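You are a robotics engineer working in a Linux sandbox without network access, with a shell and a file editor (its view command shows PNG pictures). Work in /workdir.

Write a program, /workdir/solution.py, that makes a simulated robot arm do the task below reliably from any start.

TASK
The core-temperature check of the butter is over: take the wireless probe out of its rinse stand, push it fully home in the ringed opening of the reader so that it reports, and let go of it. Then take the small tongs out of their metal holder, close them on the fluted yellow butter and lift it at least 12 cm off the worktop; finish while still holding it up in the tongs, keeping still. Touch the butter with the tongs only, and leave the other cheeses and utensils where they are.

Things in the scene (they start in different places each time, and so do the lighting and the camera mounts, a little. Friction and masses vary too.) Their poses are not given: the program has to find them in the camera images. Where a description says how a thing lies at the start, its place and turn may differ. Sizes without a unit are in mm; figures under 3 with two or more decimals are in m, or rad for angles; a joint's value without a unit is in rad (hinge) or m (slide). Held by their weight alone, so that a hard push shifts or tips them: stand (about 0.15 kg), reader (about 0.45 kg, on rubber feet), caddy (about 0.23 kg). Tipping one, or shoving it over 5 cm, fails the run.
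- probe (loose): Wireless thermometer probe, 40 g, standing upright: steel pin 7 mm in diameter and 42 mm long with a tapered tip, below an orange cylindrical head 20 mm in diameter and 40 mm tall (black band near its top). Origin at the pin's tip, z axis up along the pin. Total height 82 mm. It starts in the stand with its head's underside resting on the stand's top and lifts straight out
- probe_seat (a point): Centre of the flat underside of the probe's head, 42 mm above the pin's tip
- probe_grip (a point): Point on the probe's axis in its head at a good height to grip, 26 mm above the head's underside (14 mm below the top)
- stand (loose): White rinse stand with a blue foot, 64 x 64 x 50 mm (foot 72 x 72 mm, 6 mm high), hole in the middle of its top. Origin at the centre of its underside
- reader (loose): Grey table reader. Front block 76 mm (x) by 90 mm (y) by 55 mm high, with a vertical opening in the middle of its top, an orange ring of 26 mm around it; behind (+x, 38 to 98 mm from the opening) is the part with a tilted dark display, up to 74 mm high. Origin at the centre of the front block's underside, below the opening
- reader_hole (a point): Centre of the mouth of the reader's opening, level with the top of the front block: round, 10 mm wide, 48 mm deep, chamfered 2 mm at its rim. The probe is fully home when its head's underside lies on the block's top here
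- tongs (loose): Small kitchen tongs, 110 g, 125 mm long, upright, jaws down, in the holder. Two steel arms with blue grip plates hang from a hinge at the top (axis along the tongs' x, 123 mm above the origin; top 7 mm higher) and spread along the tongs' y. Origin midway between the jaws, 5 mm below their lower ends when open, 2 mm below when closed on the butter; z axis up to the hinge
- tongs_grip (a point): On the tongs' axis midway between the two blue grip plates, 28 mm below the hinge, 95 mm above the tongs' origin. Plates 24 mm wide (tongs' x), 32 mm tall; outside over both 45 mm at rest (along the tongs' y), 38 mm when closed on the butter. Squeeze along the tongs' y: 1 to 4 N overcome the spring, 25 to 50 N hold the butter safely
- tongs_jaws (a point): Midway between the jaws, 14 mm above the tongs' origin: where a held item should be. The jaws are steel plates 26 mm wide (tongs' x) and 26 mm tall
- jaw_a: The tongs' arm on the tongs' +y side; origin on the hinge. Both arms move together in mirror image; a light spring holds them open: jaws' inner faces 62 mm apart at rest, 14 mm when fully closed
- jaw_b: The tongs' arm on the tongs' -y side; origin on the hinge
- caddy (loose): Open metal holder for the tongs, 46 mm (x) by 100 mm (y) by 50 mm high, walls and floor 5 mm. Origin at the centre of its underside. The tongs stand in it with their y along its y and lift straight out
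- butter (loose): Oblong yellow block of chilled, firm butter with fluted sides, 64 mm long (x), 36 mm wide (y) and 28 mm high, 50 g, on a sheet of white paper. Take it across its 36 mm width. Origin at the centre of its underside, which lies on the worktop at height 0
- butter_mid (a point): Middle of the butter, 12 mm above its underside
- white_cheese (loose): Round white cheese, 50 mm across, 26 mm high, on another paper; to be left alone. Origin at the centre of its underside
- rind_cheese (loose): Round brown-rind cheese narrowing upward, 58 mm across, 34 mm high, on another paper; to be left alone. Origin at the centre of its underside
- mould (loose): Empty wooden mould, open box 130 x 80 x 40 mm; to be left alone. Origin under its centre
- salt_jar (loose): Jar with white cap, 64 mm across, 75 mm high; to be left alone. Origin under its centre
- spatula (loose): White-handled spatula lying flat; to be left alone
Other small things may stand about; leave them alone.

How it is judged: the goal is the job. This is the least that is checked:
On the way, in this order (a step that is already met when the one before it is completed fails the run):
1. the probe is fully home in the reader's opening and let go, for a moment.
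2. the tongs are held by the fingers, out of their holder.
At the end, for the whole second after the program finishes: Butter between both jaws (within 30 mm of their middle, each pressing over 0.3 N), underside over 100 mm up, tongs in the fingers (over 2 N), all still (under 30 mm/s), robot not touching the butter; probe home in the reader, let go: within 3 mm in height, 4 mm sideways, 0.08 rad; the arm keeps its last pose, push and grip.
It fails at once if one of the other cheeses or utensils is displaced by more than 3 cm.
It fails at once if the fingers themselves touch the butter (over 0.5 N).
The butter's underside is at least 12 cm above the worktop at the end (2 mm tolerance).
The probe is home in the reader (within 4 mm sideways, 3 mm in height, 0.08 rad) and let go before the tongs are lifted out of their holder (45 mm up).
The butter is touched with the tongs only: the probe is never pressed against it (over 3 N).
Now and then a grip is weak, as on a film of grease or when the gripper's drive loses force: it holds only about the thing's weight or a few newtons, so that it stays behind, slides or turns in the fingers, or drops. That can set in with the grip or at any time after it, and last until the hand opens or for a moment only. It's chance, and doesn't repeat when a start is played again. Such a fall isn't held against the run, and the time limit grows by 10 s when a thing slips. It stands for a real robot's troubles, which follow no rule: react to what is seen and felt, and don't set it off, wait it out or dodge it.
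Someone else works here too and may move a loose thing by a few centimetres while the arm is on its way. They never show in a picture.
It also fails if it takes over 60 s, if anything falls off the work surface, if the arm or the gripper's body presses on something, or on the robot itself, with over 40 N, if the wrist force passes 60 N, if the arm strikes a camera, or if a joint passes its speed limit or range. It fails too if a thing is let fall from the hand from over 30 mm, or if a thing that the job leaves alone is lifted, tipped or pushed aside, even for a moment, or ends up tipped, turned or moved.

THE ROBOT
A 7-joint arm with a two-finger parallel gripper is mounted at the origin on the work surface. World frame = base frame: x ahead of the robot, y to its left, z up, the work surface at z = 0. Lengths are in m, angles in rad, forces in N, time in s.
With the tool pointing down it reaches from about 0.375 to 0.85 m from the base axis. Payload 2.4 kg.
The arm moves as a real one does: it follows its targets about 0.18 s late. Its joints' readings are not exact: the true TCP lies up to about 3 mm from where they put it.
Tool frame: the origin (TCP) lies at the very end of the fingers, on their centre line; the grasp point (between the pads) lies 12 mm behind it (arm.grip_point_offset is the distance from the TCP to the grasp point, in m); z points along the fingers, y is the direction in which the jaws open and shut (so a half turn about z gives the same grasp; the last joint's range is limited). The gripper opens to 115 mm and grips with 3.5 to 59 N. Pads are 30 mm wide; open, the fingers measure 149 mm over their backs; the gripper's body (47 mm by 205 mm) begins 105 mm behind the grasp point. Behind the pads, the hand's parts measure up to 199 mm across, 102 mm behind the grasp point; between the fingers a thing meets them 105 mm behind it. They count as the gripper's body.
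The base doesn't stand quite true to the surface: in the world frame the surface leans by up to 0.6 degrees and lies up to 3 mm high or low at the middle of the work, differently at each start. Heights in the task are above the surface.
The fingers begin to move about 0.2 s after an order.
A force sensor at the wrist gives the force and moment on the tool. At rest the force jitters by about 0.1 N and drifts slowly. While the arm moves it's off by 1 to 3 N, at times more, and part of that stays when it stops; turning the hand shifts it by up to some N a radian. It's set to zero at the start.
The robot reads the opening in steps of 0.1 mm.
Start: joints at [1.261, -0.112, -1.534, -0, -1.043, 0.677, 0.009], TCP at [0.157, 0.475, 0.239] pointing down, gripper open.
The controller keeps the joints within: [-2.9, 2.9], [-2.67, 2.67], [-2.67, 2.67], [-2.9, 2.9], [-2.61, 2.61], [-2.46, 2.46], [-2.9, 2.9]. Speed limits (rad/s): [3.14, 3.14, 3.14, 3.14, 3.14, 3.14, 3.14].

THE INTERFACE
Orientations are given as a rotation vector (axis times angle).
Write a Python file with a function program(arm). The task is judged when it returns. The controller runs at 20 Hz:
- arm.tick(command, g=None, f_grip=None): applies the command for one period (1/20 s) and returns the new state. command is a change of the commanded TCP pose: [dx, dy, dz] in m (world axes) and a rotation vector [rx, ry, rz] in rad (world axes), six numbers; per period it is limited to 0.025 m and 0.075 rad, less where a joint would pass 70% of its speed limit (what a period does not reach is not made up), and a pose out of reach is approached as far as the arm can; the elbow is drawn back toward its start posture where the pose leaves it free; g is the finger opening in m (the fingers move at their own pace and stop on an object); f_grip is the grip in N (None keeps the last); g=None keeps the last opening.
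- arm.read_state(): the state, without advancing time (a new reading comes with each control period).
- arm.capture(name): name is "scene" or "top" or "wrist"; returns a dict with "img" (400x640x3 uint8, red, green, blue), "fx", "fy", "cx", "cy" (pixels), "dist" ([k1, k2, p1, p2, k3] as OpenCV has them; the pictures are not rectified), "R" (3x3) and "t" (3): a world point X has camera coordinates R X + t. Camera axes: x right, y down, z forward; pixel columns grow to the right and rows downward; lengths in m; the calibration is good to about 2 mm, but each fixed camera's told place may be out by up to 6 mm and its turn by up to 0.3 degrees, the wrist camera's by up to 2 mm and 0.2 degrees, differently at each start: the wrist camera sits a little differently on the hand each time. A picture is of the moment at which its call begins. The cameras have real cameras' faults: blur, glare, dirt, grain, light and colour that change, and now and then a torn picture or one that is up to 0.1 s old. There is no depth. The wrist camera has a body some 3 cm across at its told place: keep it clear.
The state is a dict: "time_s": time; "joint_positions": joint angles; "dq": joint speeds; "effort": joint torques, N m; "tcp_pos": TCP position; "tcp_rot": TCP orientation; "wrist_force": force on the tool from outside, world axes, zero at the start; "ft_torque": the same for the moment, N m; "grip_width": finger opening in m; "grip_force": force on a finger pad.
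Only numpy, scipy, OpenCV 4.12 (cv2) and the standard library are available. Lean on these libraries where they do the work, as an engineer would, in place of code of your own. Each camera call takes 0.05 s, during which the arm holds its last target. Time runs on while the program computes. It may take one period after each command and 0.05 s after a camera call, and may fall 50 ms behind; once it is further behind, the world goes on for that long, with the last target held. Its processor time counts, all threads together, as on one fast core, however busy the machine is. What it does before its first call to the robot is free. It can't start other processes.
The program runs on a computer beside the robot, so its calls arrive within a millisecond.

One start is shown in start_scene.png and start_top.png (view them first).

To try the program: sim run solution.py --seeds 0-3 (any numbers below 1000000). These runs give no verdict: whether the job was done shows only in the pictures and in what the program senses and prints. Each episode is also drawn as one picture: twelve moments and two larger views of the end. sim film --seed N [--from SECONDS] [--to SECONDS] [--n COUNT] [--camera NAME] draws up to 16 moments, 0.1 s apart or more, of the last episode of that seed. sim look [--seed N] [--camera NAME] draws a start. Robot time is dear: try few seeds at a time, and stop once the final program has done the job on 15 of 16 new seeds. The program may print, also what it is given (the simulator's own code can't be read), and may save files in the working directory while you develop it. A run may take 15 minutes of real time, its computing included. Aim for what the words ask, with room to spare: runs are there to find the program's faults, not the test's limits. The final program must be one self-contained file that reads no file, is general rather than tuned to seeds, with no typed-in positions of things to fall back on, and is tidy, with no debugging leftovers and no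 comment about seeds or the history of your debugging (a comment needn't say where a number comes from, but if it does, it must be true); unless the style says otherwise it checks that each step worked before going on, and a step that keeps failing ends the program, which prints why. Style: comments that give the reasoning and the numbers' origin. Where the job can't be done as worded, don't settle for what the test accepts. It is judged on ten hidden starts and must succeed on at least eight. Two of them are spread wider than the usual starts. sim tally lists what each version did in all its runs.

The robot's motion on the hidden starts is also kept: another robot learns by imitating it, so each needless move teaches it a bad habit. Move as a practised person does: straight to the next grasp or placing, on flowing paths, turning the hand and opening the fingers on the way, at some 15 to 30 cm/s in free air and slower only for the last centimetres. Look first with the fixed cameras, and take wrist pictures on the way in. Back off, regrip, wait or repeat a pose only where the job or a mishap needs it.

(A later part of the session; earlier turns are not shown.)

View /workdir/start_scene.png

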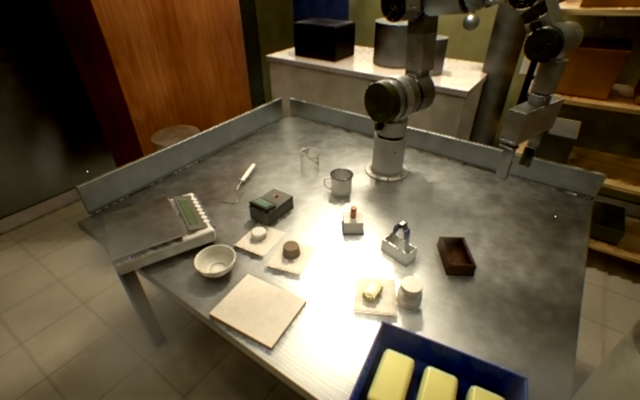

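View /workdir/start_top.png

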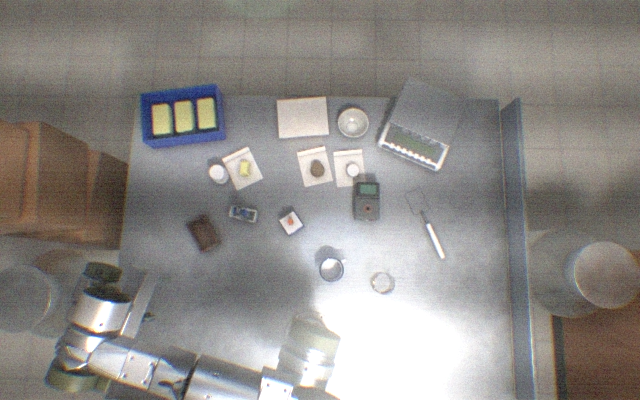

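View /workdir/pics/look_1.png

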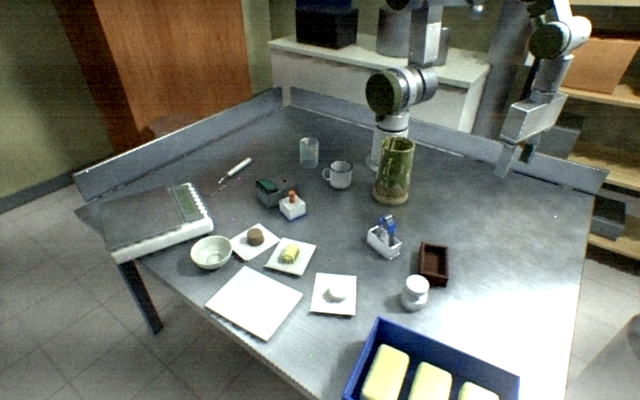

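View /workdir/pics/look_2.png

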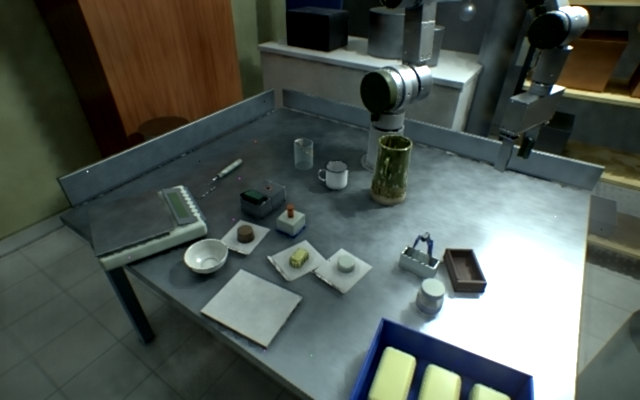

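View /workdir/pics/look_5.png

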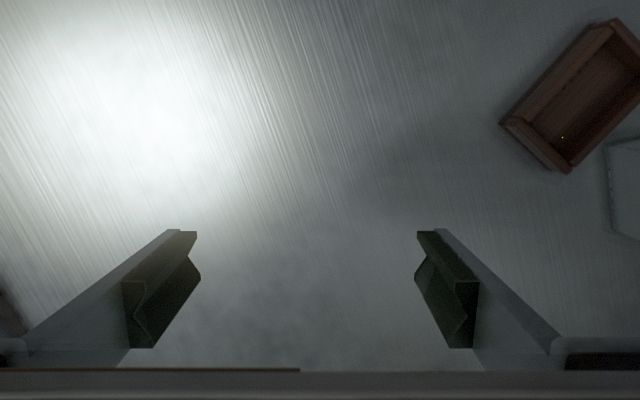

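```bash
cd /workdir; mkdir -p data; cat > grab.py <<'E'
import pickle, os, time, numpy as np
def program(arm):
    d={'state':arm.read_state()}
    for n in ('scene','top','wrist'):
        d[n]=[arm.capture(n) for _ in range(2 if n!='wrist' else 1)]
    k=len([f for f in os.listdir('data') if f.startswith('g')])
    fn='data/g%d.pkl'%(time.time()*1000%1e9)
    pickle.dump(d,open(fn,'wb')); print(fn)
    if k==0:
      print(d['state'], arm.grip_point_offset, [a for a in dir(arm) if not a.startswith('_')])
      for n in ('scene','top','wrist'):
        c=d[n][0]; print(n,{k:v for k,v in c.items() if k!='img'}, -np.array(c['R']).T@c['t'])
E
time sim run grab.py --seeds 0-11; ls data pics; sim tally
```

```text
seed 0: ran (1.55 s)
  peaks (forces smoothed over 0.04 s; joint_speed as a share of its limit): {'wrist_N': 1.16, 'joint_speed': 0.01}
  printed:
    data/g188074511.pkl
seed 1: ran (1.55 s)
  peaks (forces smoothed over 0.04 s; joint_speed as a share of its limit): {'wrist_N': 1.15, 'joint_speed': 0.01}
  printed:
    data/g188074947.pkl
seed 2: ran (1.55 s)
  peaks (forces smoothed over 0.04 s; joint_speed as a share of its limit): {'wrist_N': 1.25, 'joint_speed': 0.01}
  printed:
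    data/g188074628.pkl
seed 3: ran (1.55 s)
  peaks (forces smoothed over 0.04 s; joint_speed as a share of its limit): {'wrist_N': 1.18, 'joint_speed': 0.01}
  printed:
    data/g188074487.pkl
    {'time_s': 0.0, 'joint_positions': array([ 1.26074976e+00, -1.06622157e-01, -1.54425162e+00,  2.70809666e-04,
           -1.04531482e+00,  6.76742239e-01,  8.80297766e-03]), 'dq': array([-0.0019736 ,  0.02002791, -0.02666067,  0.0032221 , -0.01027309,
            0.00349849,  0.00013855]), 'effort': array([ 3.53424575e-01, -3.41970436e+01,  3.90440072e+01, -4.29573421e+00,
            2.71343983e+00,  1.16094457e-01,  1.33172917e-02]), 'tcp_pos': array([0.15481175, 0.46922012, 0.23002309]), 'tcp_rot': array([ 1.83201063, -2.53391957,  0.01643778]), 'wrist_force': array([0., 0., 0.]), 'ft_torque': array([-0.00228618, -0.0031782 , -0.00486002]), 'grip_force': 0.0, 'grip_width': 0.115345} 0.0115 ['Unreachable', 'capture', 'grip_point_offset', 'read_state', 'tick']
    scene {'fx': 352.73333333333335, 'fy': 352.73333333333335, 'cx': 319.5, 'cy': 199.5, 'dist': array([-0.05,  0.06,  0.  ,  0.  ,  0.  ]), 'R': array([[-0.57722771,  0.81651873, -0.01026325],
           [ 0.49778025,  0.34188065, -0.79707744],
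           [-0.64731985, -0.46520402, -0.60378989]]), 't': array([ 0.29858577, -0.16796149,  1.50563443])} [1.23058695 0.51404911 0.77827299]
    top {'fx': 363.55, 'fy': 362.60833333333335, 'cx': 311.6666666666667, 'cy': 201.525, 'dist': array([-0.05142,  0.05377, -0.00019,  0.00067, -0.01749]), 'R': array([[ 0.02331028, -0.99969581, -0.00805707],
           [-0.99015272, -0.02197348, -0.13825612],
           [ 0.13803702,  0.01120052, -0.99036374]]), 't': array([-0.01042381,  0.47034949,  1.37041487])} [ 0.27679282 -0.01543478  1.4221539 ]
    wrist {'fx': 386.78, 'fy': 386.3, 'cx': 323.41, 'cy': 203.35, 'dist': array([-0.05493,  0.06503,  0.00039,  0.0004 , -0.02088]), 'R': array([[ 9.49668647e-01, -3.13256088e-01,  2.90715118e-04],
           [-3.02412668e-01, -9.16552830e-01,  2.61682034e-01],
           [-8.17070347e-02, -2.48599139e-01, -9.65154096e-01]]), 't': array([-0.00785671,  0.44237068,  0.55847632])} [0.18687121 0.54183167 0.42325753]
seed 4: ran (1.55 s)
  peaks (forces smoothed over 0.04 s; joint_speed as a share of its limit): {'wrist_N': 1.21, 'joint_speed': 0.01}
  printed:
    data/g188081017.pkl
seed 5: ran (1.55 s)
  peaks (forces smoothed over 0.04 s; joint_speed as a share of its limit): {'wrist_N': 1.21, 'joint_speed': 0.01}
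  printed:
    data/g188080656.pkl
seed 6: ran (1.55 s)
  peaks (forces smoothed over 0.04 s; joint_speed as a share of its limit): {'wrist_N': 1.2, 'joint_speed': 0.01}
  printed:
    data/g188081148.pkl
seed 7: ran (1.55 s)
  peaks (forces smoothed over 0.04 s; joint_speed as a share of its limit): {'wrist_N': 1.15, 'joint_speed': 0.01}
  printed:
    data/g188081145.pkl
seed 8: ran (1.55 s)
  peaks (forces smoothed over 0.04 s; joint_speed as a share of its limit): {'wrist_N': 0.06, 'joint_speed': 0.0}
  printed:
    data/g188086764.pkl
seed 9: ran (1.55 s)
  peaks (forces smoothed over 0.04 s; joint_speed as a share of its limit): {'wrist_N': 1.18, 'joint_speed': 0.01}
  printed:
    data/g188086947.pkl
seed 10: ran (1.55 s)
  peaks (forces smoothed over 0.04 s; joint_speed as a share of its limit): {'wrist_N': 1.16, 'joint_speed': 0.01}
  printed:
    data/g188087407.pkl
seed 11: ran (1.55 s)
  peaks (forces smoothed over 0.04 s; joint_speed as a share of its limit): {'wrist_N': 1.18, 'joint_speed': 0.01}
  printed:
    data/g188087233.pkl
12 run
data:
g188074487.pkl
g188074511.pkl
g188074628.pkl
g188074947.pkl
g188080656.pkl
g188081017.pkl
g188081145.pkl
g188081148.pkl
g188086764.pkl
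g188086947.pkl
g188087233.pkl
g188087407.pkl

pics:
look_1.png
look_2.png
look_3.png
look_4.png
look_5.png
version 1, grab.py: 12 runs, on seeds 0-11; peak wrist force 1 N, highest fall 0 mm, largest shift of a thing to be left alone 0 mm
The program as it stands hasn't run.

real	0m18.416s
user	0m0.035s
sys	0m0.004s
```

```bash
cd /workdir; i=0; for f in 074511 074947 074628 074487 081017 080656 081148 081145 086764 086947 087407 087233; do mv data/g188$f.pkl data/s$i.pkl; i=$((i+1)); done
cat > util.py <<'E'
import pickle, numpy as np, cv2
from scipy.spatial.transform import Rotation as Rot
def load(s): return pickle.load(open(f'data/s{s}.pkl','rb'))
def proj(c,X):
    X=np.asarray(X,float); P=X@c['R'].T+c['t']; x=P[...,0]/P[...,2]; y=P[...,1]/P[...,2]
    k1,k2,p1,p2,k3=c['dist']; r=x*x+y*y; f=1+r*(k1+r*(k2+r*k3))
    return np.stack([c['fx']*(x*f+2*p1*x*y+p2*(r+2*x*x))+c['cx'],c['fy']*(y*f+p1*(r+2*y*y)+2*p2*x*y)+c['cy']],-1)
def ortho(c,z,x0=.25,x1=.9,y0=-.45,y1=.45,res=.0015):
    xs=np.arange(x1,x0,-res); ys=np.arange(y1,y0,-res)
    G=np.stack(np.broadcast_arrays(xs[:,None],ys[None],z),-1)
    uv=proj(c,G).astype(np.float32)
    return cv2.remap(c['img'],uv[...,0],uv[...,1],cv2.INTER_CUBIC)
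def sheet(ims,n,fn):
    ims=list(ims)
    while len(ims)%n: ims.append(ims[0]*0)
    cv2.imwrite(fn,np.vstack([np.hstack(ims[i:i+n]) for i in range(0,len(ims),n)])[...,::-1])
E
python3 -c "
from util import *
sheet([ortho(load(s)['top'][0],.04) for s in range(12)],3,'pics/a.png')
sheet([cv2.resize(load(s)['scene'][0]['img'][130:340,190:500],None,fx=2,fy=2,interpolation=cv2.INTER_CUBIC) for s in range(12)],3,'pics/b.png')
np.set_printoptions(precision=4,suppress=True)
for s in range(12):
  d=load(s);c=d['wrist'][0];st=d['state'];R=Rot.from_rotvec(st['tcp_rot']).as_matrix()
  print(st['tcp_pos'],R.T@(-c['R'].T@c['t']-st['tcp_pos']), Rot.from_matrix(R.T@c['R'].T).as_euler('xyz',degrees=True), [-d[n][0]['R'].T@d[n][0]['t'] for n in ('top','scene')])
print(R, R.T@c['R'].T)
"
```

View /workdir/pics/a.png

View /workdir/pics/b.png

```text
[0.1549 0.4692 0.23  ] [-0.0755 -0.0075 -0.1946] [-14.1329  -0.005  -90.016 ] [array([ 0.2842, -0.0299,  1.4018]), array([1.2199, 0.5212, 0.7901])]
[0.1548 0.4692 0.2301] [-0.0755 -0.0075 -0.1946] [-14.1312  -0.0052 -90.0146] [array([ 0.2782, -0.0107,  1.4217]), array([1.2287, 0.5046, 0.7395])]
[0.1543 0.4694 0.23  ] [-0.0755 -0.0074 -0.1946] [-14.1321  -0.0091 -90.0208] [array([ 0.2754, -0.0044,  1.4247]), array([1.2377, 0.5264, 0.7748])]
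[0.1548 0.4692 0.23  ] [-0.0755 -0.0077 -0.1946] [-14.1331   0.0231 -90.0106] [array([ 0.2768, -0.0154,  1.4222]), array([1.2306, 0.514 , 0.7783])]
[0.1542 0.4694 0.23  ] [-0.0755 -0.0074 -0.1946] [-14.1332  -0.0089 -90.0207] [array([ 0.2759, -0.0221,  1.4278]), array([1.2404, 0.5427, 0.7687])]
[0.1543 0.4694 0.23  ] [-0.0755 -0.0074 -0.1946] [-14.134   -0.0097 -90.0205] [array([ 0.2767, -0.0118,  1.4105]), array([1.2262, 0.5067, 0.7739])]
[0.1542 0.4694 0.23  ] [-0.0755 -0.0074 -0.1946] [-14.1324  -0.0094 -90.0219] [array([ 0.3137, -0.0281,  1.4172]), array([1.2269, 0.5184, 0.7751])]
[0.1549 0.4692 0.23  ] [-0.0755 -0.0075 -0.1946] [-14.1317  -0.0058 -90.0153] [array([ 0.2567, -0.0323,  1.4045]), array([1.2105, 0.5023, 0.7546])]
[0.1561 0.4731 0.2354] [-0.0756 -0.0075 -0.1949] [-14.0965  -0.0043 -90.018 ] [array([ 0.3034, -0.0018,  1.4164]), array([1.2556, 0.5254, 0.7417])]
[0.1542 0.4693 0.2301] [-0.0755 -0.0074 -0.1946] [-14.1334  -0.0085 -90.021 ] [array([ 0.2864, -0.0071,  1.4254]), array([1.2323, 0.5353, 0.7494])]
[0.1548 0.4691 0.23  ] [-0.0755 -0.0075 -0.1946] [-14.1315  -0.0046 -90.0143] [array([ 0.313 , -0.0266,  1.4331]), array([1.2281, 0.5276, 0.7671])]
[0.1548 0.4692 0.23  ] [-0.0755 -0.0076 -0.1946] [-14.1322   0.0158 -90.0125] [array([ 0.2679, -0.0149,  1.4273]), array([1.2115, 0.5445, 0.7679])]
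[[-0.3133 -0.9496 -0.0057]
 [-0.9495  0.3134 -0.0172]
 [ 0.0181  0.0001 -0.9998]] [[-0.0002  0.9697  0.2442]
 [-1.     -0.0001 -0.0003]
 [-0.0003 -0.2442  0.9697]]
```

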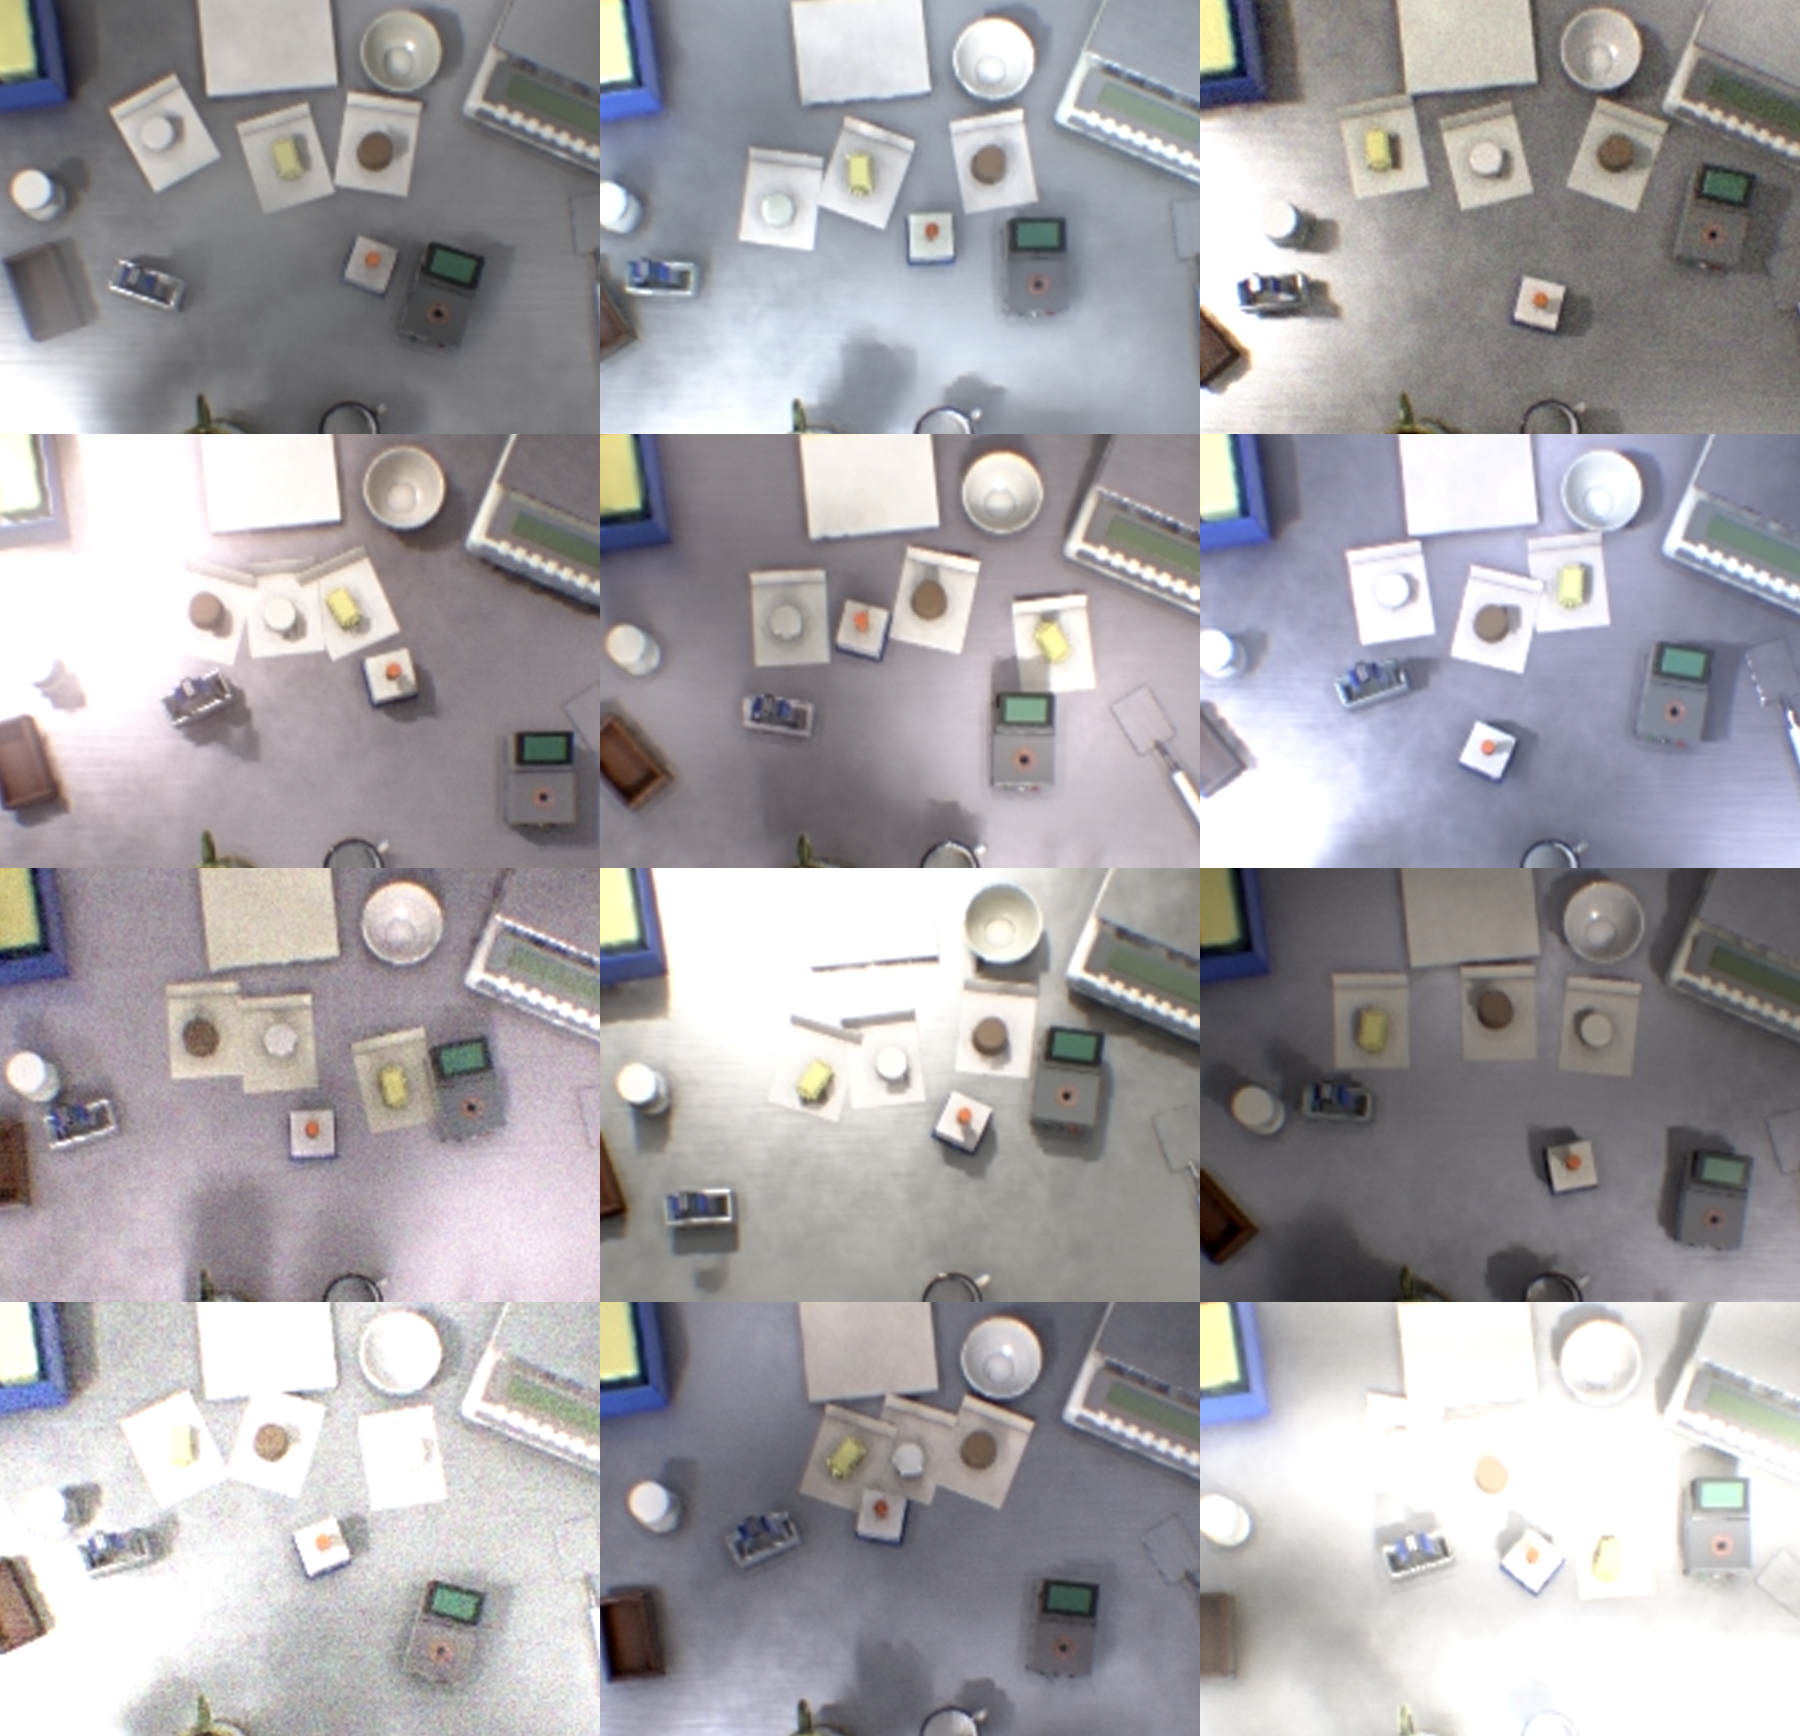

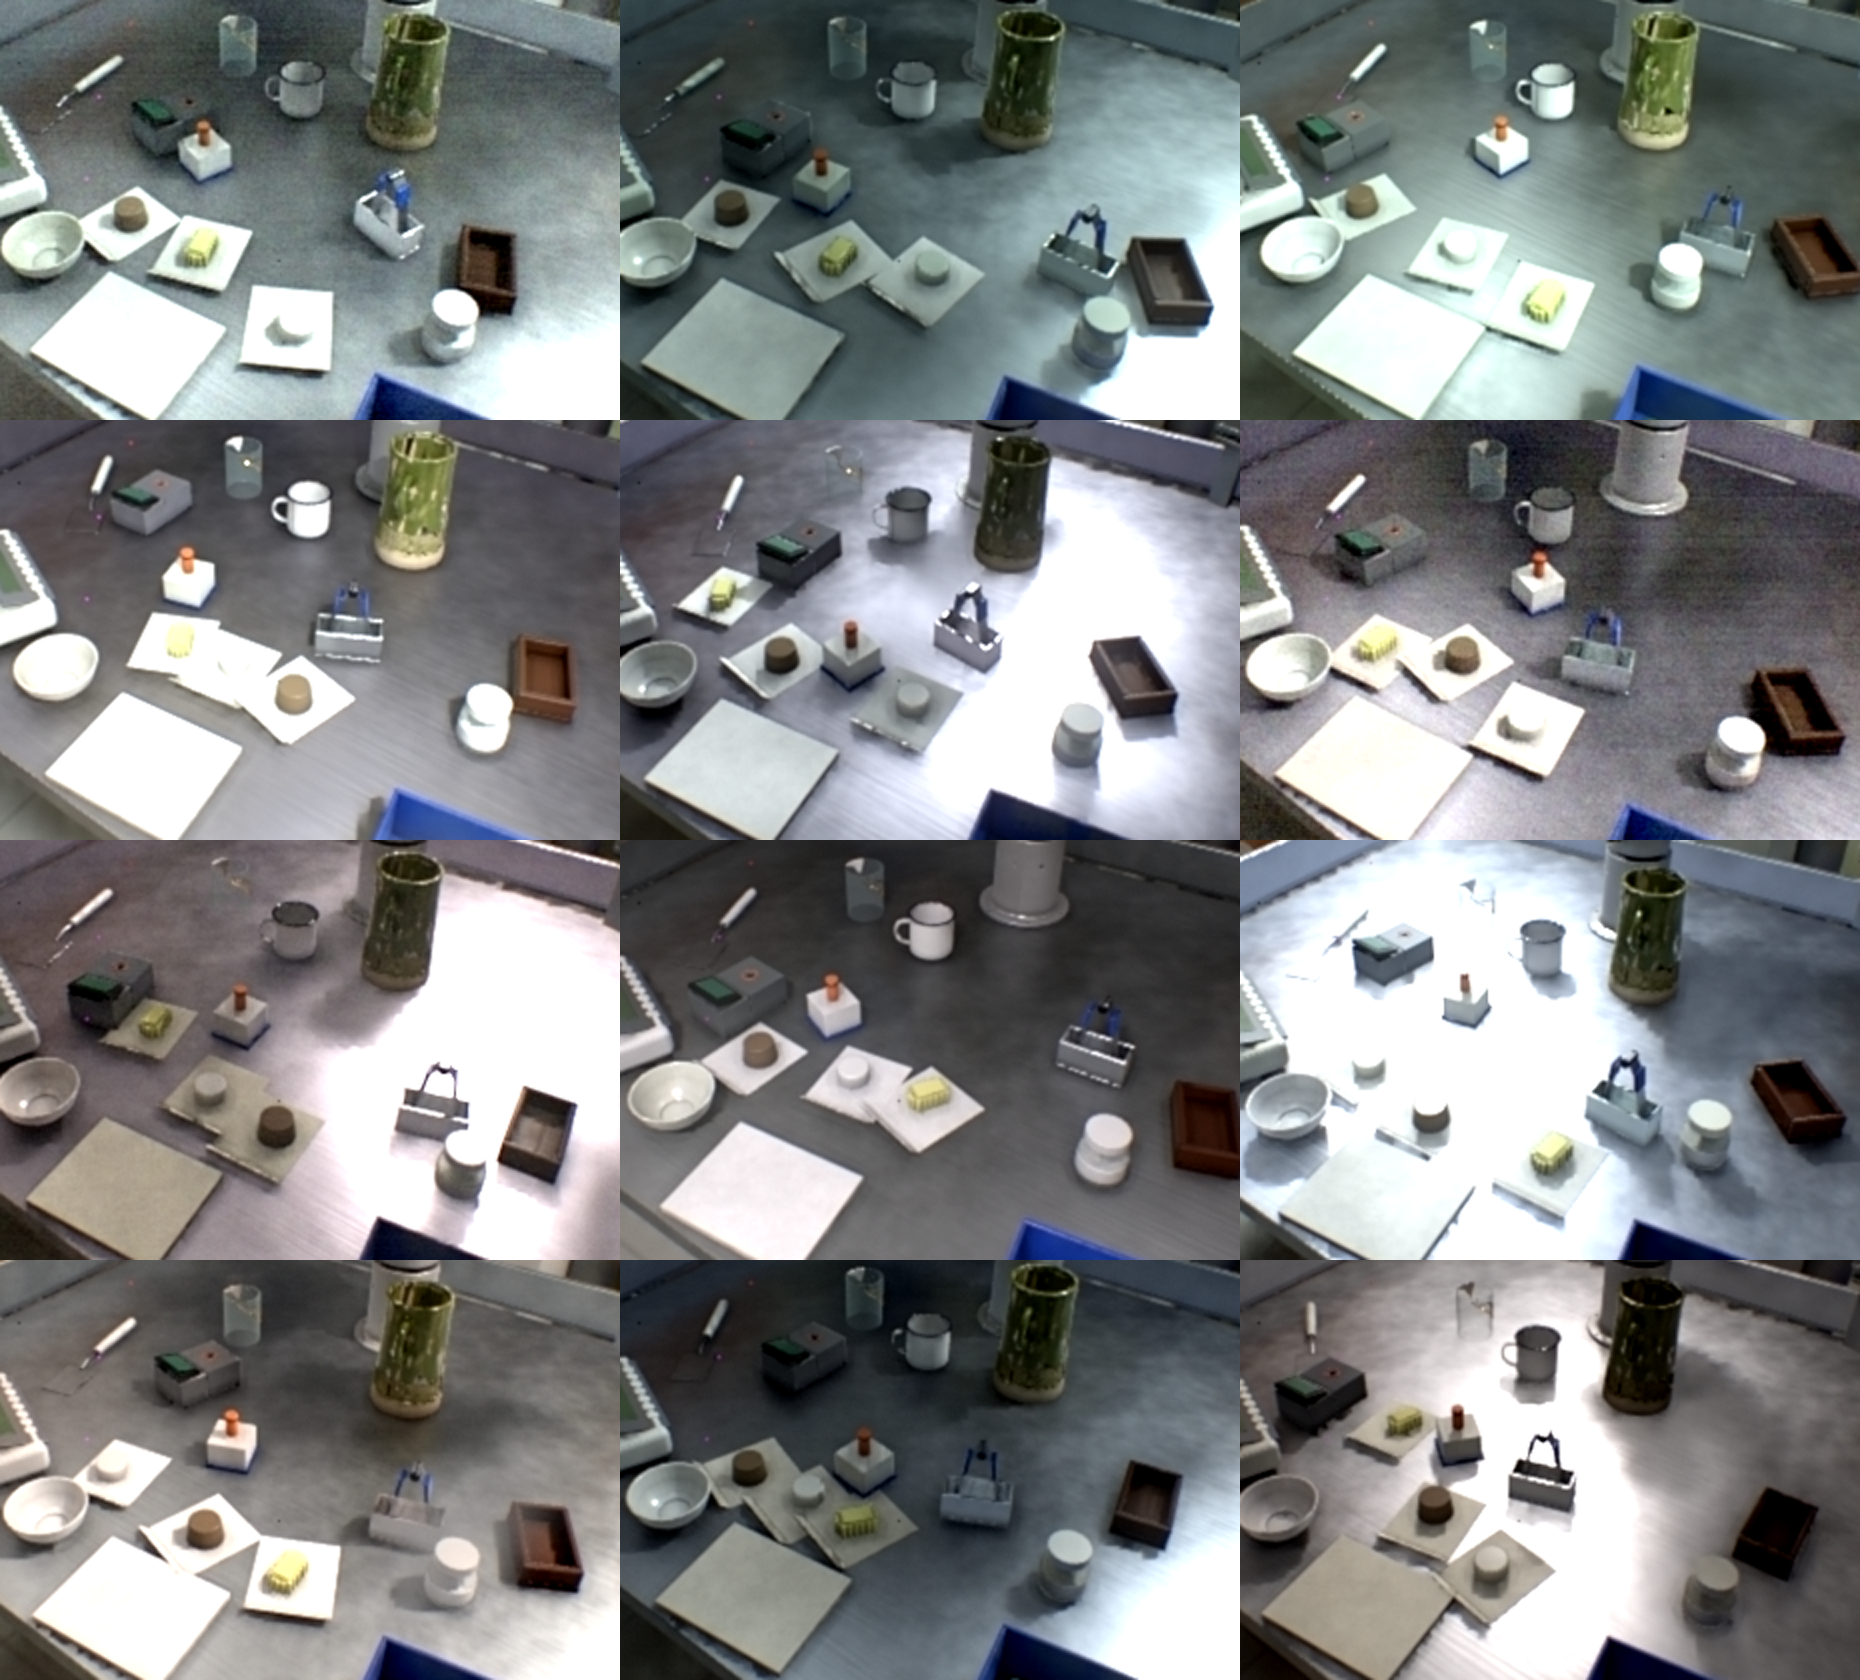

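```bash
cd /workdir; cat > coarse.py <<'E'
import numpy as np, cv2
from util import proj as project
CELL=0.003
XS=np.arange(0.22,0.86,CELL); YS=np.arange(-0.56,0.56,CELL)
def plan_view(cam,z):
    g=np.stack(np.broadcast_arrays(XS[:,None],YS[None],z),-1)
    uv=project(cam,g).astype(np.float32)
    im=cv2.remap(cam['img'],uv[...,0],uv[...,1],cv2.INTER_LINEAR,borderMode=cv2.BORDER_REPLICATE).astype(np.float32)
    return balance(im)
def balance(im):
    px=im[::4,::4].reshape(-1,3); px=px[(px.max(1)<245)&(px.min(1)>20)]
    if len(px)<50: return im
    gain=np.median(px.mean(1,keepdims=True)/px,0).astype(np.float32)
    w=np.clip((255-im)/30,0,1)
    return im*(1+(gain-1)*w)
def hue(im,name):
    r,g,b=im[...,0],im[...,1],im[...,2]
    d={'orange':lambda:r-np.maximum(g,b),'yellow':lambda:np.minimum(r,g)-b-np.maximum(r-g,0),'blue':lambda:b-np.maximum(r,g),'green':lambda:g-r-np.maximum(r-b,0)-np.maximum(b-g,0)}[name]()
    return d/(np.maximum(np.maximum(r,g),b)+40)
def spot(m,inner,outer):
    s=cv2.GaussianBlur(m,(0,0),inner/CELL)
    k=int(outer/CELL)|1
    s=np.maximum(s,0)
    return cv2.morphologyEx(s,cv2.MORPH_TOPHAT,np.ones((k,k),np.uint8))
def both(top,scene,name,z,inner,outer):
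    a,b=[spot(hue(plan_view(c,z),name),inner,outer) for c in (top,scene)]
    return a,cv2.dilate(b,np.ones((7,7),np.uint8))
if __name__=='__main__':
    from util import *
    import time
    for name,z,i,o in (('orange',.075,.005,.035),('blue',.1,.012,.08),('yellow',.022,.01,.07),('green',.066,.01,.07)):
        print(name)
        for s in range(12):
            d=load(s); t=time.time()
            a,b=both(d['top'][0],d['scene'][0],name,z,i,o)
            m=np.sqrt(a*(b+.01)); out=[]
            for k in range(3):
                r,c=np.unravel_index(m.argmax(),m.shape); out.append('(%.3f %.3f) %.3f [%.2f %.2f]'%(XS[r],YS[c],m[r,c],a[r,c],b[r,c])); cv2.circle(m,(int(c),int(r)),15,0,-1)
            print(s,*out,'%.3f'%(time.time()-t))
E
python3 coarse.py
```

```text
orange
0 (0.505 -0.107) 0.224 [0.23 0.21] (0.427 -0.194) 0.100 [0.09 0.09] (0.823 0.550) 0.075 [0.14 0.03] 0.020
1 (0.547 -0.047) 0.262 [0.23 0.28] (0.811 0.553) 0.090 [0.14 0.05] (0.799 0.460) 0.081 [0.14 0.04] 0.018
2 (0.448 -0.059) 0.256 [0.24 0.26] (0.406 0.493) 0.170 [0.22 0.12] (0.445 0.463) 0.129 [0.19 0.08] 0.013
3 (0.538 -0.137) 0.246 [0.25 0.23] (0.361 -0.350) 0.075 [0.11 0.04] (0.403 0.436) 0.055 [0.03 0.09] 0.012
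4 (0.613 0.058) 0.269 [0.27 0.26] (0.415 -0.179) 0.098 [0.10 0.08] (0.427 0.451) 0.060 [0.10 0.03] 0.014
5 (0.427 0.019) 0.268 [0.25 0.28] (0.490 -0.251) 0.099 [0.08 0.11] (0.448 0.481) 0.091 [0.07 0.11] 0.017
6 (0.505 -0.017) 0.258 [0.25 0.25] (0.457 0.466) 0.097 [0.10 0.08] (0.859 -0.185) 0.091 [0.08 0.09] 0.014
7 (0.523 -0.095) 0.248 [0.23 0.25] (0.556 -0.236) 0.111 [0.10 0.11] (0.286 -0.491) 0.071 [0.06 0.08] 0.018
8 (0.454 -0.107) 0.214 [0.24 0.18] (0.403 0.484) 0.151 [0.20 0.11] (0.859 0.544) 0.095 [0.14 0.06] 0.014
9 (0.535 -0.035) 0.234 [0.18 0.30] (0.439 0.451) 0.101 [0.11 0.08] (0.478 0.475) 0.101 [0.10 0.09] 0.016
10 (0.583 0.028) 0.268 [0.24 0.29] (0.781 0.538) 0.100 [0.18 0.04] (0.838 0.547) 0.086 [0.17 0.03] 0.013
11 (0.514 -0.047) 0.205 [0.12 0.33] (0.538 -0.320) 0.080 [0.07 0.08] (0.442 0.409) 0.073 [0.03 0.15] 0.017
blue
0 (0.751 0.370) 0.289 [0.24 0.34] (0.739 0.442) 0.251 [0.24 0.26] (0.796 0.364) 0.242 [0.18 0.32] 0.015
1 (0.814 0.373) 0.262 [0.19 0.34] (0.769 0.370) 0.230 [0.19 0.27] (0.859 0.376) 0.227 [0.21 0.24] 0.018
2 (0.763 0.373) 0.316 [0.29 0.34] (0.751 0.418) 0.255 [0.25 0.25] (0.742 0.463) 0.239 [0.23 0.23] 0.015
3 (0.499 0.178) 0.070 [0.04 0.12] (0.748 0.364) 0.058 [0.02 0.14] (0.517 0.136) 0.058 [0.03 0.11] 0.018
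4 (0.721 0.535) 0.155 [0.14 0.16] (0.847 0.364) 0.153 [0.14 0.16] (0.739 0.439) 0.148 [0.15 0.13] 0.014
5 (0.763 0.361) 0.270 [0.20 0.35] (0.808 0.364) 0.237 [0.16 0.34] (0.859 0.367) 0.231 [0.18 0.28] 0.019
6 (0.853 0.367) 0.167 [0.13 0.20] (0.808 0.361) 0.151 [0.12 0.18] (0.763 0.364) 0.147 [0.14 0.14] 0.015
7 (0.742 0.439) 0.320 [0.28 0.36] (0.730 0.523) 0.317 [0.27 0.37] (0.751 0.370) 0.272 [0.22 0.33] 0.020
8 (0.859 0.364) 0.181 [0.16 0.19] (0.748 0.439) 0.172 [0.16 0.18] (0.736 0.526) 0.170 [0.15 0.18] 0.015
9 (0.766 0.370) 0.223 [0.16 0.30] (0.859 0.373) 0.216 [0.18 0.25] (0.745 0.445) 0.214 [0.20 0.22] 0.019
10 (0.763 0.367) 0.225 [0.20 0.25] (0.808 0.364) 0.187 [0.16 0.20] (0.859 0.370) 0.186 [0.17 0.19] 0.015
11 (0.853 0.367) 0.189 [0.17 0.20] (0.808 0.361) 0.179 [0.16 0.19] (0.760 0.361) 0.163 [0.15 0.17] 0.018
yellow
0 (0.820 0.433) 0.230 [0.23 0.23] (0.673 0.022) 0.197 [0.16 0.24] (0.859 0.457) 0.166 [0.22 0.11] 0.016
1 (0.652 0.061) 0.212 [0.20 0.21] (0.820 0.445) 0.201 [0.19 0.20] (0.796 0.505) 0.139 [0.10 0.19] 0.015
2 (0.688 0.187) 0.212 [0.19 0.22] (0.838 0.463) 0.177 [0.20 0.14] (0.220 0.178) 0.125 [0.15 0.10] 0.016
3 (0.652 -0.059) 0.200 [0.20 0.19] (0.859 0.478) 0.167 [0.14 0.19] (0.814 0.472) 0.136 [0.11 0.15] 0.014
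4 (0.823 0.436) 0.303 [0.30 0.30] (0.598 -0.227) 0.236 [0.21 0.25] (0.790 0.532) 0.224 [0.16 0.30] 0.015
5 (0.688 -0.107) 0.236 [0.23 0.23] (0.859 0.439) 0.200 [0.18 0.22] (0.814 0.436) 0.200 [0.18 0.21] 0.015
6 (0.847 0.442) 0.281 [0.29 0.26] (0.802 0.445) 0.228 [0.20 0.25] (0.580 -0.140) 0.199 [0.18 0.21] 0.015
7 (0.832 0.445) 0.227 [0.19 0.26] (0.586 0.130) 0.218 [0.19 0.24] (0.784 0.535) 0.118 [0.05 0.26] 0.014
8 (0.826 0.433) 0.286 [0.28 0.29] (0.796 0.529) 0.244 [0.19 0.30] (0.661 0.193) 0.206 [0.20 0.20] 0.014
9 (0.676 0.178) 0.137 [0.09 0.21] (0.826 0.457) 0.121 [0.07 0.19] (0.220 0.178) 0.093 [0.10 0.07] 0.014
10 (0.832 0.436) 0.276 [0.28 0.26] (0.670 0.085) 0.229 [0.20 0.25] (0.220 0.175) 0.115 [0.12 0.10] 0.015
11 (0.802 0.439) 0.224 [0.17 0.28] (0.850 0.442) 0.212 [0.21 0.20] (0.520 -0.152) 0.134 [0.08 0.22] 0.014
green
0 (0.496 -0.227) 0.237 [0.20 0.27] (0.754 -0.359) 0.045 [0.03 0.06] (0.454 -0.245) 0.040 [0.01 0.20] 0.014
1 (0.547 -0.203) 0.195 [0.19 0.19] (0.550 -0.248) 0.041 [0.01 0.11] (0.718 -0.401) 0.024 [0.01 0.04] 0.014
2 (0.616 -0.326) 0.224 [0.20 0.24] (0.766 -0.338) 0.070 [0.07 0.06] (0.748 -0.380) 0.047 [0.04 0.05] 0.013
3 (0.427 -0.359) 0.233 [0.25 0.21] (0.718 -0.443) 0.091 [0.08 0.09] (0.739 -0.389) 0.090 [0.08 0.09] 0.013
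4 (0.484 -0.185) 0.176 [0.19 0.16] (0.700 -0.455) 0.039 [0.04 0.03] (0.754 -0.338) 0.034 [0.02 0.04] 0.014
5 (0.553 -0.269) 0.219 [0.21 0.22] (0.751 -0.344) 0.081 [0.07 0.08] (0.706 -0.446) 0.069 [0.07 0.06] 0.015
6 (0.607 -0.239) 0.225 [0.23 0.21] (0.709 -0.446) 0.075 [0.07 0.07] (0.739 -0.368) 0.068 [0.08 0.05] 0.015
7 (0.625 -0.257) 0.206 [0.22 0.18] (0.748 -0.362) 0.055 [0.05 0.05] (0.718 -0.431) 0.052 [0.05 0.05] 0.015
8 (0.445 -0.320) 0.098 [0.12 0.07] (0.766 0.559) 0.027 [0.07 0.00] (0.448 -0.365) 0.024 [0.02 0.02] 0.013
9 (0.448 -0.224) 0.216 [0.21 0.21] (0.430 -0.266) 0.064 [0.03 0.11] (0.220 -0.281) 0.039 [0.04 0.03] 0.014
10 (0.454 -0.248) 0.211 [0.20 0.21] (0.451 -0.293) 0.027 [0.01 0.04] (0.220 -0.287) 0.024 [0.02 0.02] 0.014
11 (0.607 -0.323) 0.140 [0.14 0.14] (0.610 -0.368) 0.036 [0.02 0.06] (0.754 0.559) 0.022 [0.05 0.00] 0.017
```

```bash
cd /workdir; cat > c2.py <<'E'
from coarse import *
from util import *
def free(top):
    b=cv2.GaussianBlur(hue(plan_view(top,.08),'blue'),(0,0),1.5)
    rad=np.hypot(XS[:,None],YS[None]); return (rad>.33)&(rad<.80)
ims=[]
for s in range(12):
    d=load(s)
    a,b=both(d['top'][0],d['scene'][0],'blue',.1,.005,.04)
    a,b=[cv2.GaussianBlur(x,(0,0),5) for x in (a,b)]
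    m=np.sqrt(a*(b+.01))*free(d['top'][0]); out=[]
    ims.append(np.clip(np.dstack([a*3000,b*1500,m*0]),0,255).astype(np.uint8)[::-1,::-1])
    for k in range(3):
        r,c=np.unravel_index(m.argmax(),m.shape); out.append('(%.3f %.3f) %.3f [%.3f %.3f]'%(XS[r],YS[c],m[r,c],a[r,c],b[r,c])); cv2.circle(m,(int(c),int(r)),20,0,-1)
    print(s,*out)
sheet(ims,4,'pics/a.png')
E
python3 c2.py
```

View /workdir/pics/a.png

```text
0 (0.469 0.235) 0.102 [0.050 0.199] (0.721 0.346) 0.030 [0.040 0.012] (0.601 0.358) 0.029 [0.029 0.020]
1 (0.484 0.355) 0.106 [0.072 0.145] (0.448 0.493) 0.032 [0.039 0.017] (0.388 0.475) 0.028 [0.052 0.005]
2 (0.451 0.361) 0.111 [0.067 0.173] (0.454 0.301) 0.043 [0.031 0.048] (0.406 0.502) 0.032 [0.104 0.000]
3 (0.502 0.172) 0.065 [0.028 0.139] (0.433 -0.398) 0.027 [0.023 0.022] (0.322 0.412) 0.021 [0.030 0.005]
4 (0.481 0.196) 0.080 [0.054 0.108] (0.451 0.466) 0.025 [0.017 0.028] (0.718 0.106) 0.025 [0.007 0.086]
5 (0.523 0.202) 0.101 [0.060 0.160] (0.718 0.352) 0.041 [0.056 0.020] (0.526 0.142) 0.028 [0.007 0.096]
6 (0.511 0.337) 0.075 [0.083 0.058] (0.481 0.490) 0.033 [0.015 0.060] (0.613 0.370) 0.028 [0.019 0.032]
7 (0.388 0.313) 0.130 [0.078 0.207] (0.682 -0.329) 0.039 [0.040 0.027] (0.709 -0.275) 0.034 [0.031 0.028]
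8 (0.547 0.235) 0.096 [0.073 0.115] (0.724 0.340) 0.045 [0.059 0.025] (0.568 0.292) 0.037 [0.015 0.082]
9 (0.517 0.292) 0.086 [0.057 0.120] (0.715 0.358) 0.029 [0.042 0.010] (0.544 0.238) 0.024 [0.019 0.021]
10 (0.544 0.217) 0.097 [0.075 0.116] (0.415 0.442) 0.039 [0.041 0.028] (0.355 0.424) 0.030 [0.059 0.006]
11 (0.520 0.133) 0.079 [0.058 0.099] (0.715 0.358) 0.025 [0.053 0.001] (0.352 0.463) 0.019 [0.032 0.001]
```

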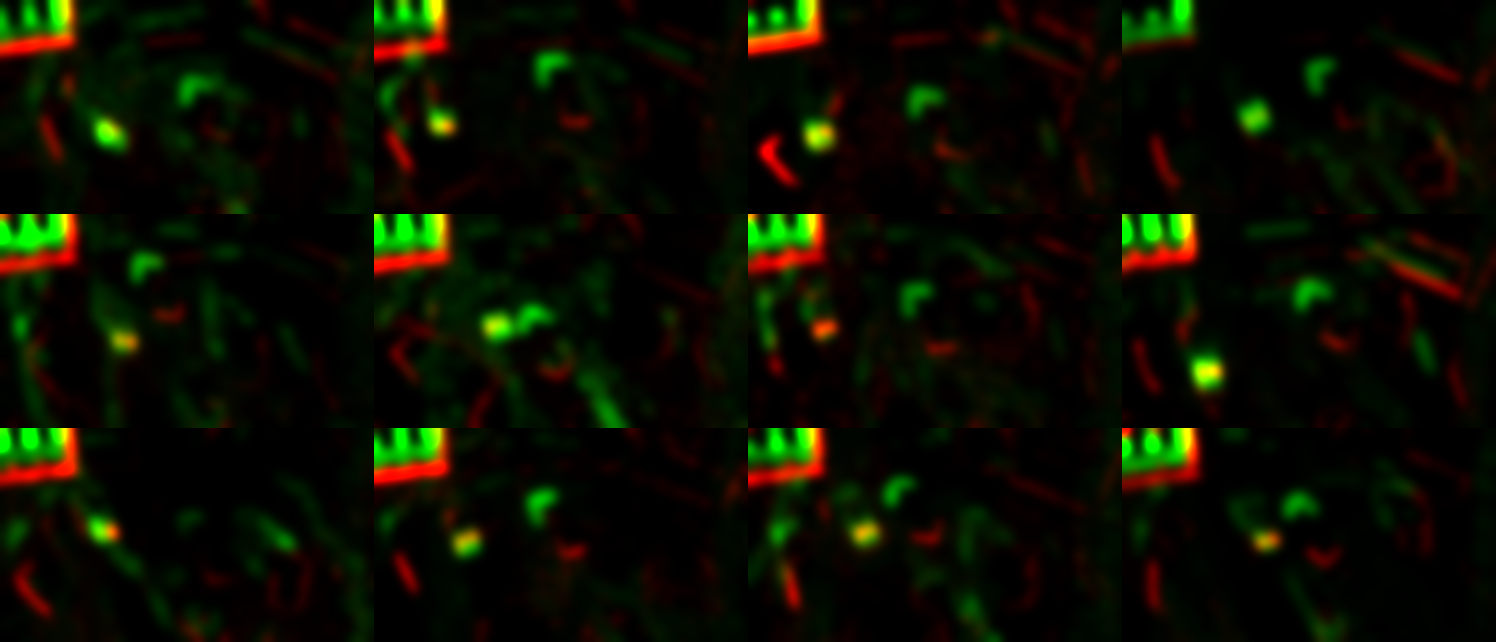

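```bash
cd /workdir; (sed -n '/^def proj/,/return np.stack/p' util.py | sed 's/def proj/def project/'; grep -v 'from util' coarse.py | sed '/^if __name__/,$d'; cat <<'E'
import pickle
from scipy.spatial.transform import Rotation as Rot
def down(yaw): return Rot.from_euler('z',yaw)*Rot.from_euler('y',np.pi)
def program(arm):
    top,scene=arm.capture('top'),arm.capture('scene')
    rad=np.hypot(XS[:,None],YS[None]); P={}
    for name,z,i,o in (('orange',.075,.005,.035),('blue',.1,.005,.04),('yellow',.022,.01,.07),('green',.066,.01,.07)):
        a,b=both(top,scene,name,z,i,o)
        if name=='blue': a,b=[cv2.GaussianBlur(x,(0,0),5) for x in (a,b)]
        m=a*(b+.01)*((rad>.33)&(rad<.8)); r,c=np.unravel_index(m.argmax(),m.shape); P[name]=np.array([XS[r],YS[c],0])
    s=arm.read_state(); print(s['time_s'],s['tcp_pos'])
    cmd=[s['tcp_pos'].copy(),Rot.from_rotvec(s['tcp_rot'])]; log=[]; pics=[]
    def go(p,yaw,T,g=None,w=6):
        p0,r0=cmd[0].copy(),cmd[1]; dr=(down(yaw)*r0.inv()).as_rotvec(); n=int(T*20); u0=0
        for k in range(1,n+w+1):
            u=min(k/n,1); u=u*u*(3-2*u)
            s=arm.tick(np.r_[(p-p0),dr]*(u-u0),g); u0=u; log.append((p0+(p-p0)*u,s))
        cmd[:]=[p,down(yaw)]
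        pics.append((arm.capture('wrist'),s)); print(np.round((s['tcp_pos']-p)*1000,1),np.round((Rot.from_rotvec(s['tcp_rot'])*down(yaw).inv()).as_rotvec(),4),np.round(s['joint_positions'],2),np.round(s['wrist_force'],1))
    go(P['orange']+[0,0,.18],0,2.5,.06); go(P['orange']+[0,0,.11],0,.6)
    go(P['green']+[-.068,0,.16],0,1.2,.02); go(P['green']+[-.068,0,.12],0,.5)
    go(P['green']+[-.068,0,.2],0,.5,w=0); pics.pop()
    go(P['blue']+[0,0,.22],0,2,.075); go(P['blue']+[0,0,.15],0,.6)
    go(P['yellow']+[0,0,.2],0,1.2,.044); go(P['yellow']+[0,0,.14],0,.6,w=15)
    pickle.dump((log,pics,P),open('data/t%d.pkl'%(P['orange'][0]*1000+.5),'wb'))
E
) > tour.py; sim run tour.py --seeds 3,8,11; ls data
```

```text
seed 3: ran (14.4 s)
  peaks (forces smoothed over 0.04 s; joint_speed as a share of its limit): {'wrist_N': 2.81, 'joint_speed': 0.35}; upsets: ['reader was moved 25 mm at 4.2 s']
  printed:
    0.1 [0.15467312 0.46882722 0.22946804]
    [1.  6.6 9.1] [-0.0008 -0.019   0.0016] [-0.23  0.03 -1.5   0.   -0.95  0.64 -0.23] [ 0.1 -0.7 -0.6]
    [ 2.7  5.9 10.3] [-0.0003 -0.0207 -0.0005] [-0.23  0.07 -1.6   0.   -0.91  0.55 -0.23] [-0.1 -0.7 -0.5]
    [2.8 6.5 8.9] [-0.0017 -0.0212 -0.0002] [-0.78 -0.1  -1.66  0.01 -1.    0.57 -0.78] [-0.  -0.6 -0.5]
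    [2.2 5.9 9.9] [-0.0003 -0.0198  0.0001] [-0.78 -0.08 -1.71  0.01 -0.97  0.52 -0.78] [-0.2 -0.8 -0.3]
    [  4.1   4.1 -13.3] [-0.0036 -0.0231  0.0016] [-0.78 -0.1  -1.63  0.01 -1.01  0.59 -0.78] [ 0.4 -0.9 -0.1]
    [1.1 4.8 9.2] [-0.     -0.0187 -0.0007] [ 0.35 -0.04 -1.49 -0.01 -1.    0.68  0.35] [ 0.  -0.8 -0.6]
    [ 2.6  6.1 10.2] [ 0.0001 -0.0206  0.0001] [ 0.35 -0.02 -1.6  -0.01 -0.96  0.58  0.35] [ 0.3 -0.5 -0.5]
    [1.4 7.  8.1] [-0.0012 -0.0188  0.0009] [-0.07  0.3  -1.18  0.   -0.85  0.78 -0.07] [ 0.1 -0.8 -0.5]
    [2.5 6.  9.5] [-0.0001 -0.0207  0.    ] [-0.08  0.32 -1.27  0.   -0.82  0.7  -0.08] [-0.  -0.6 -0.7]
seed 8: ran (14.4 s)
  peaks (forces smoothed over 0.04 s; joint_speed as a share of its limit): {'wrist_N': 2.45, 'joint_speed': 0.34}; upsets: ['reader was moved 16 mm at 4.5 s']
  printed:
    0.1 [0.15613927 0.47306818 0.23544957]
    [-0.1  2.2  3.3] [-0.0008 -0.0084  0.0016] [-0.22 -0.21 -1.72  0.   -1.05  0.57 -0.22] [-0.8  1.6 -0.2]
    [1.1 1.7 4.2] [ 0.     -0.0094 -0.0003] [-0.22 -0.17 -1.83  0.   -1.    0.47 -0.22] [-0.3  1.5 -0. ]
    [0.4 2.9 2.3] [ 0.0006 -0.008   0.    ] [-0.69 -0.12 -1.69  0.01 -1.01  0.56 -0.69] [-0.6  1.4 -0.1]
    [0.9 1.6 3.9] [-0.0002 -0.009  -0.    ] [-0.69 -0.1  -1.75  0.01 -0.98  0.51 -0.69] [-0.4  1.5  0. ]
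    [  2.7   0.1 -19.3] [-0.003  -0.0123  0.0007] [-0.69 -0.13 -1.66  0.01 -1.02  0.58 -0.69] [-0.5  1.8  1. ]
    [-0.4  0.4  3.3] [ 0.0002 -0.0073 -0.0008] [ 0.42  0.14 -1.32 -0.   -0.93  0.74  0.42] [-0.3  1.7 -0. ]
    [1.1 1.9 4.3] [ 0.0005 -0.0096  0.    ] [ 0.42  0.17 -1.43 -0.   -0.89  0.65  0.42] [-0.6  1.8  0.3]
    [0.2 1.7 2.7] [-0.001  -0.0085  0.0004] [ 0.3   0.41 -1.07 -0.   -0.81  0.84  0.29] [-0.3  1.7 -0.3]
    [1.  1.8 3.5] [ 0.0003 -0.0096  0.0002] [ 0.29  0.43 -1.15 -0.   -0.79  0.76  0.29] [-0.3  1.7 -0.1]
seed 11: ran (14.4 s)
  peaks (forces smoothed over 0.04 s; joint_speed as a share of its limit): {'wrist_N': 2.93, 'joint_speed': 0.3}
  printed:
    0.1 [0.15464356 0.46880352 0.22949441]
    [1.3 6.5 9.1] [-0.0006 -0.0193  0.0016] [-0.07 -0.08 -1.6   0.   -1.    0.6  -0.07] [-0.5  0.2 -0.1]
    [ 2.7  6.  10.2] [ 0.     -0.0207 -0.0002] [-0.07 -0.04 -1.7   0.   -0.95  0.51 -0.07] [-0.   0.2 -0.2]
    [1.8 7.2 8.1] [ 0.0003 -0.019   0.    ] [-0.53  0.23 -1.34  0.01 -0.87  0.69 -0.53] [-0.4  0.2 -0. ]
    [ 2.5  5.8 10. ] [-0.0005 -0.0203 -0.    ] [-0.53  0.25 -1.39  0.01 -0.85  0.64 -0.53] [-0.4  0.2 -0.2]
    [  4.4   4.6 -12. ] [-0.0031 -0.0243  0.001 ] [-0.53  0.22 -1.31  0.01 -0.88  0.71 -0.53] [-0.1  0.2  0. ]
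    [1.6 5.2 9. ] [ 0.0002 -0.0192 -0.0006] [ 0.27 -0.02 -1.47 -0.01 -0.99  0.68  0.27] [-0.5 -0.1 -0.4]
    [ 2.6  6.1 10.2] [-0.     -0.0206  0.    ] [ 0.27  0.   -1.58 -0.01 -0.95  0.58  0.27] [-0.4  0.5 -0.1]
    [1.6 7.3 8.3] [-0.001  -0.0191  0.0009] [-0.28  0.02 -1.47  0.   -0.97  0.66 -0.28] [-0.4  0.  -0.2]
    [2.2 6.  9.3] [-0.0001 -0.02   -0.    ] [-0.29  0.04 -1.56  0.01 -0.93  0.58 -0.29] [-0.3  0.1 -0.4]
seed 3 drawn, picture: /workdir/pics/film_15_3.png
seed 8 drawn, picture: /workdir/pics/film_15_8.png
seed 11 drawn, picture: /workdir/pics/film_15_11.png
3 run
s0.pkl
s1.pkl
s10.pkl
s11.pkl
s2.pkl
s3.pkl
s4.pkl
s5.pkl
s6.pkl
s7.pkl
s8.pkl
s9.pkl
t454.pkl
t514.pkl
t538.pkl
```

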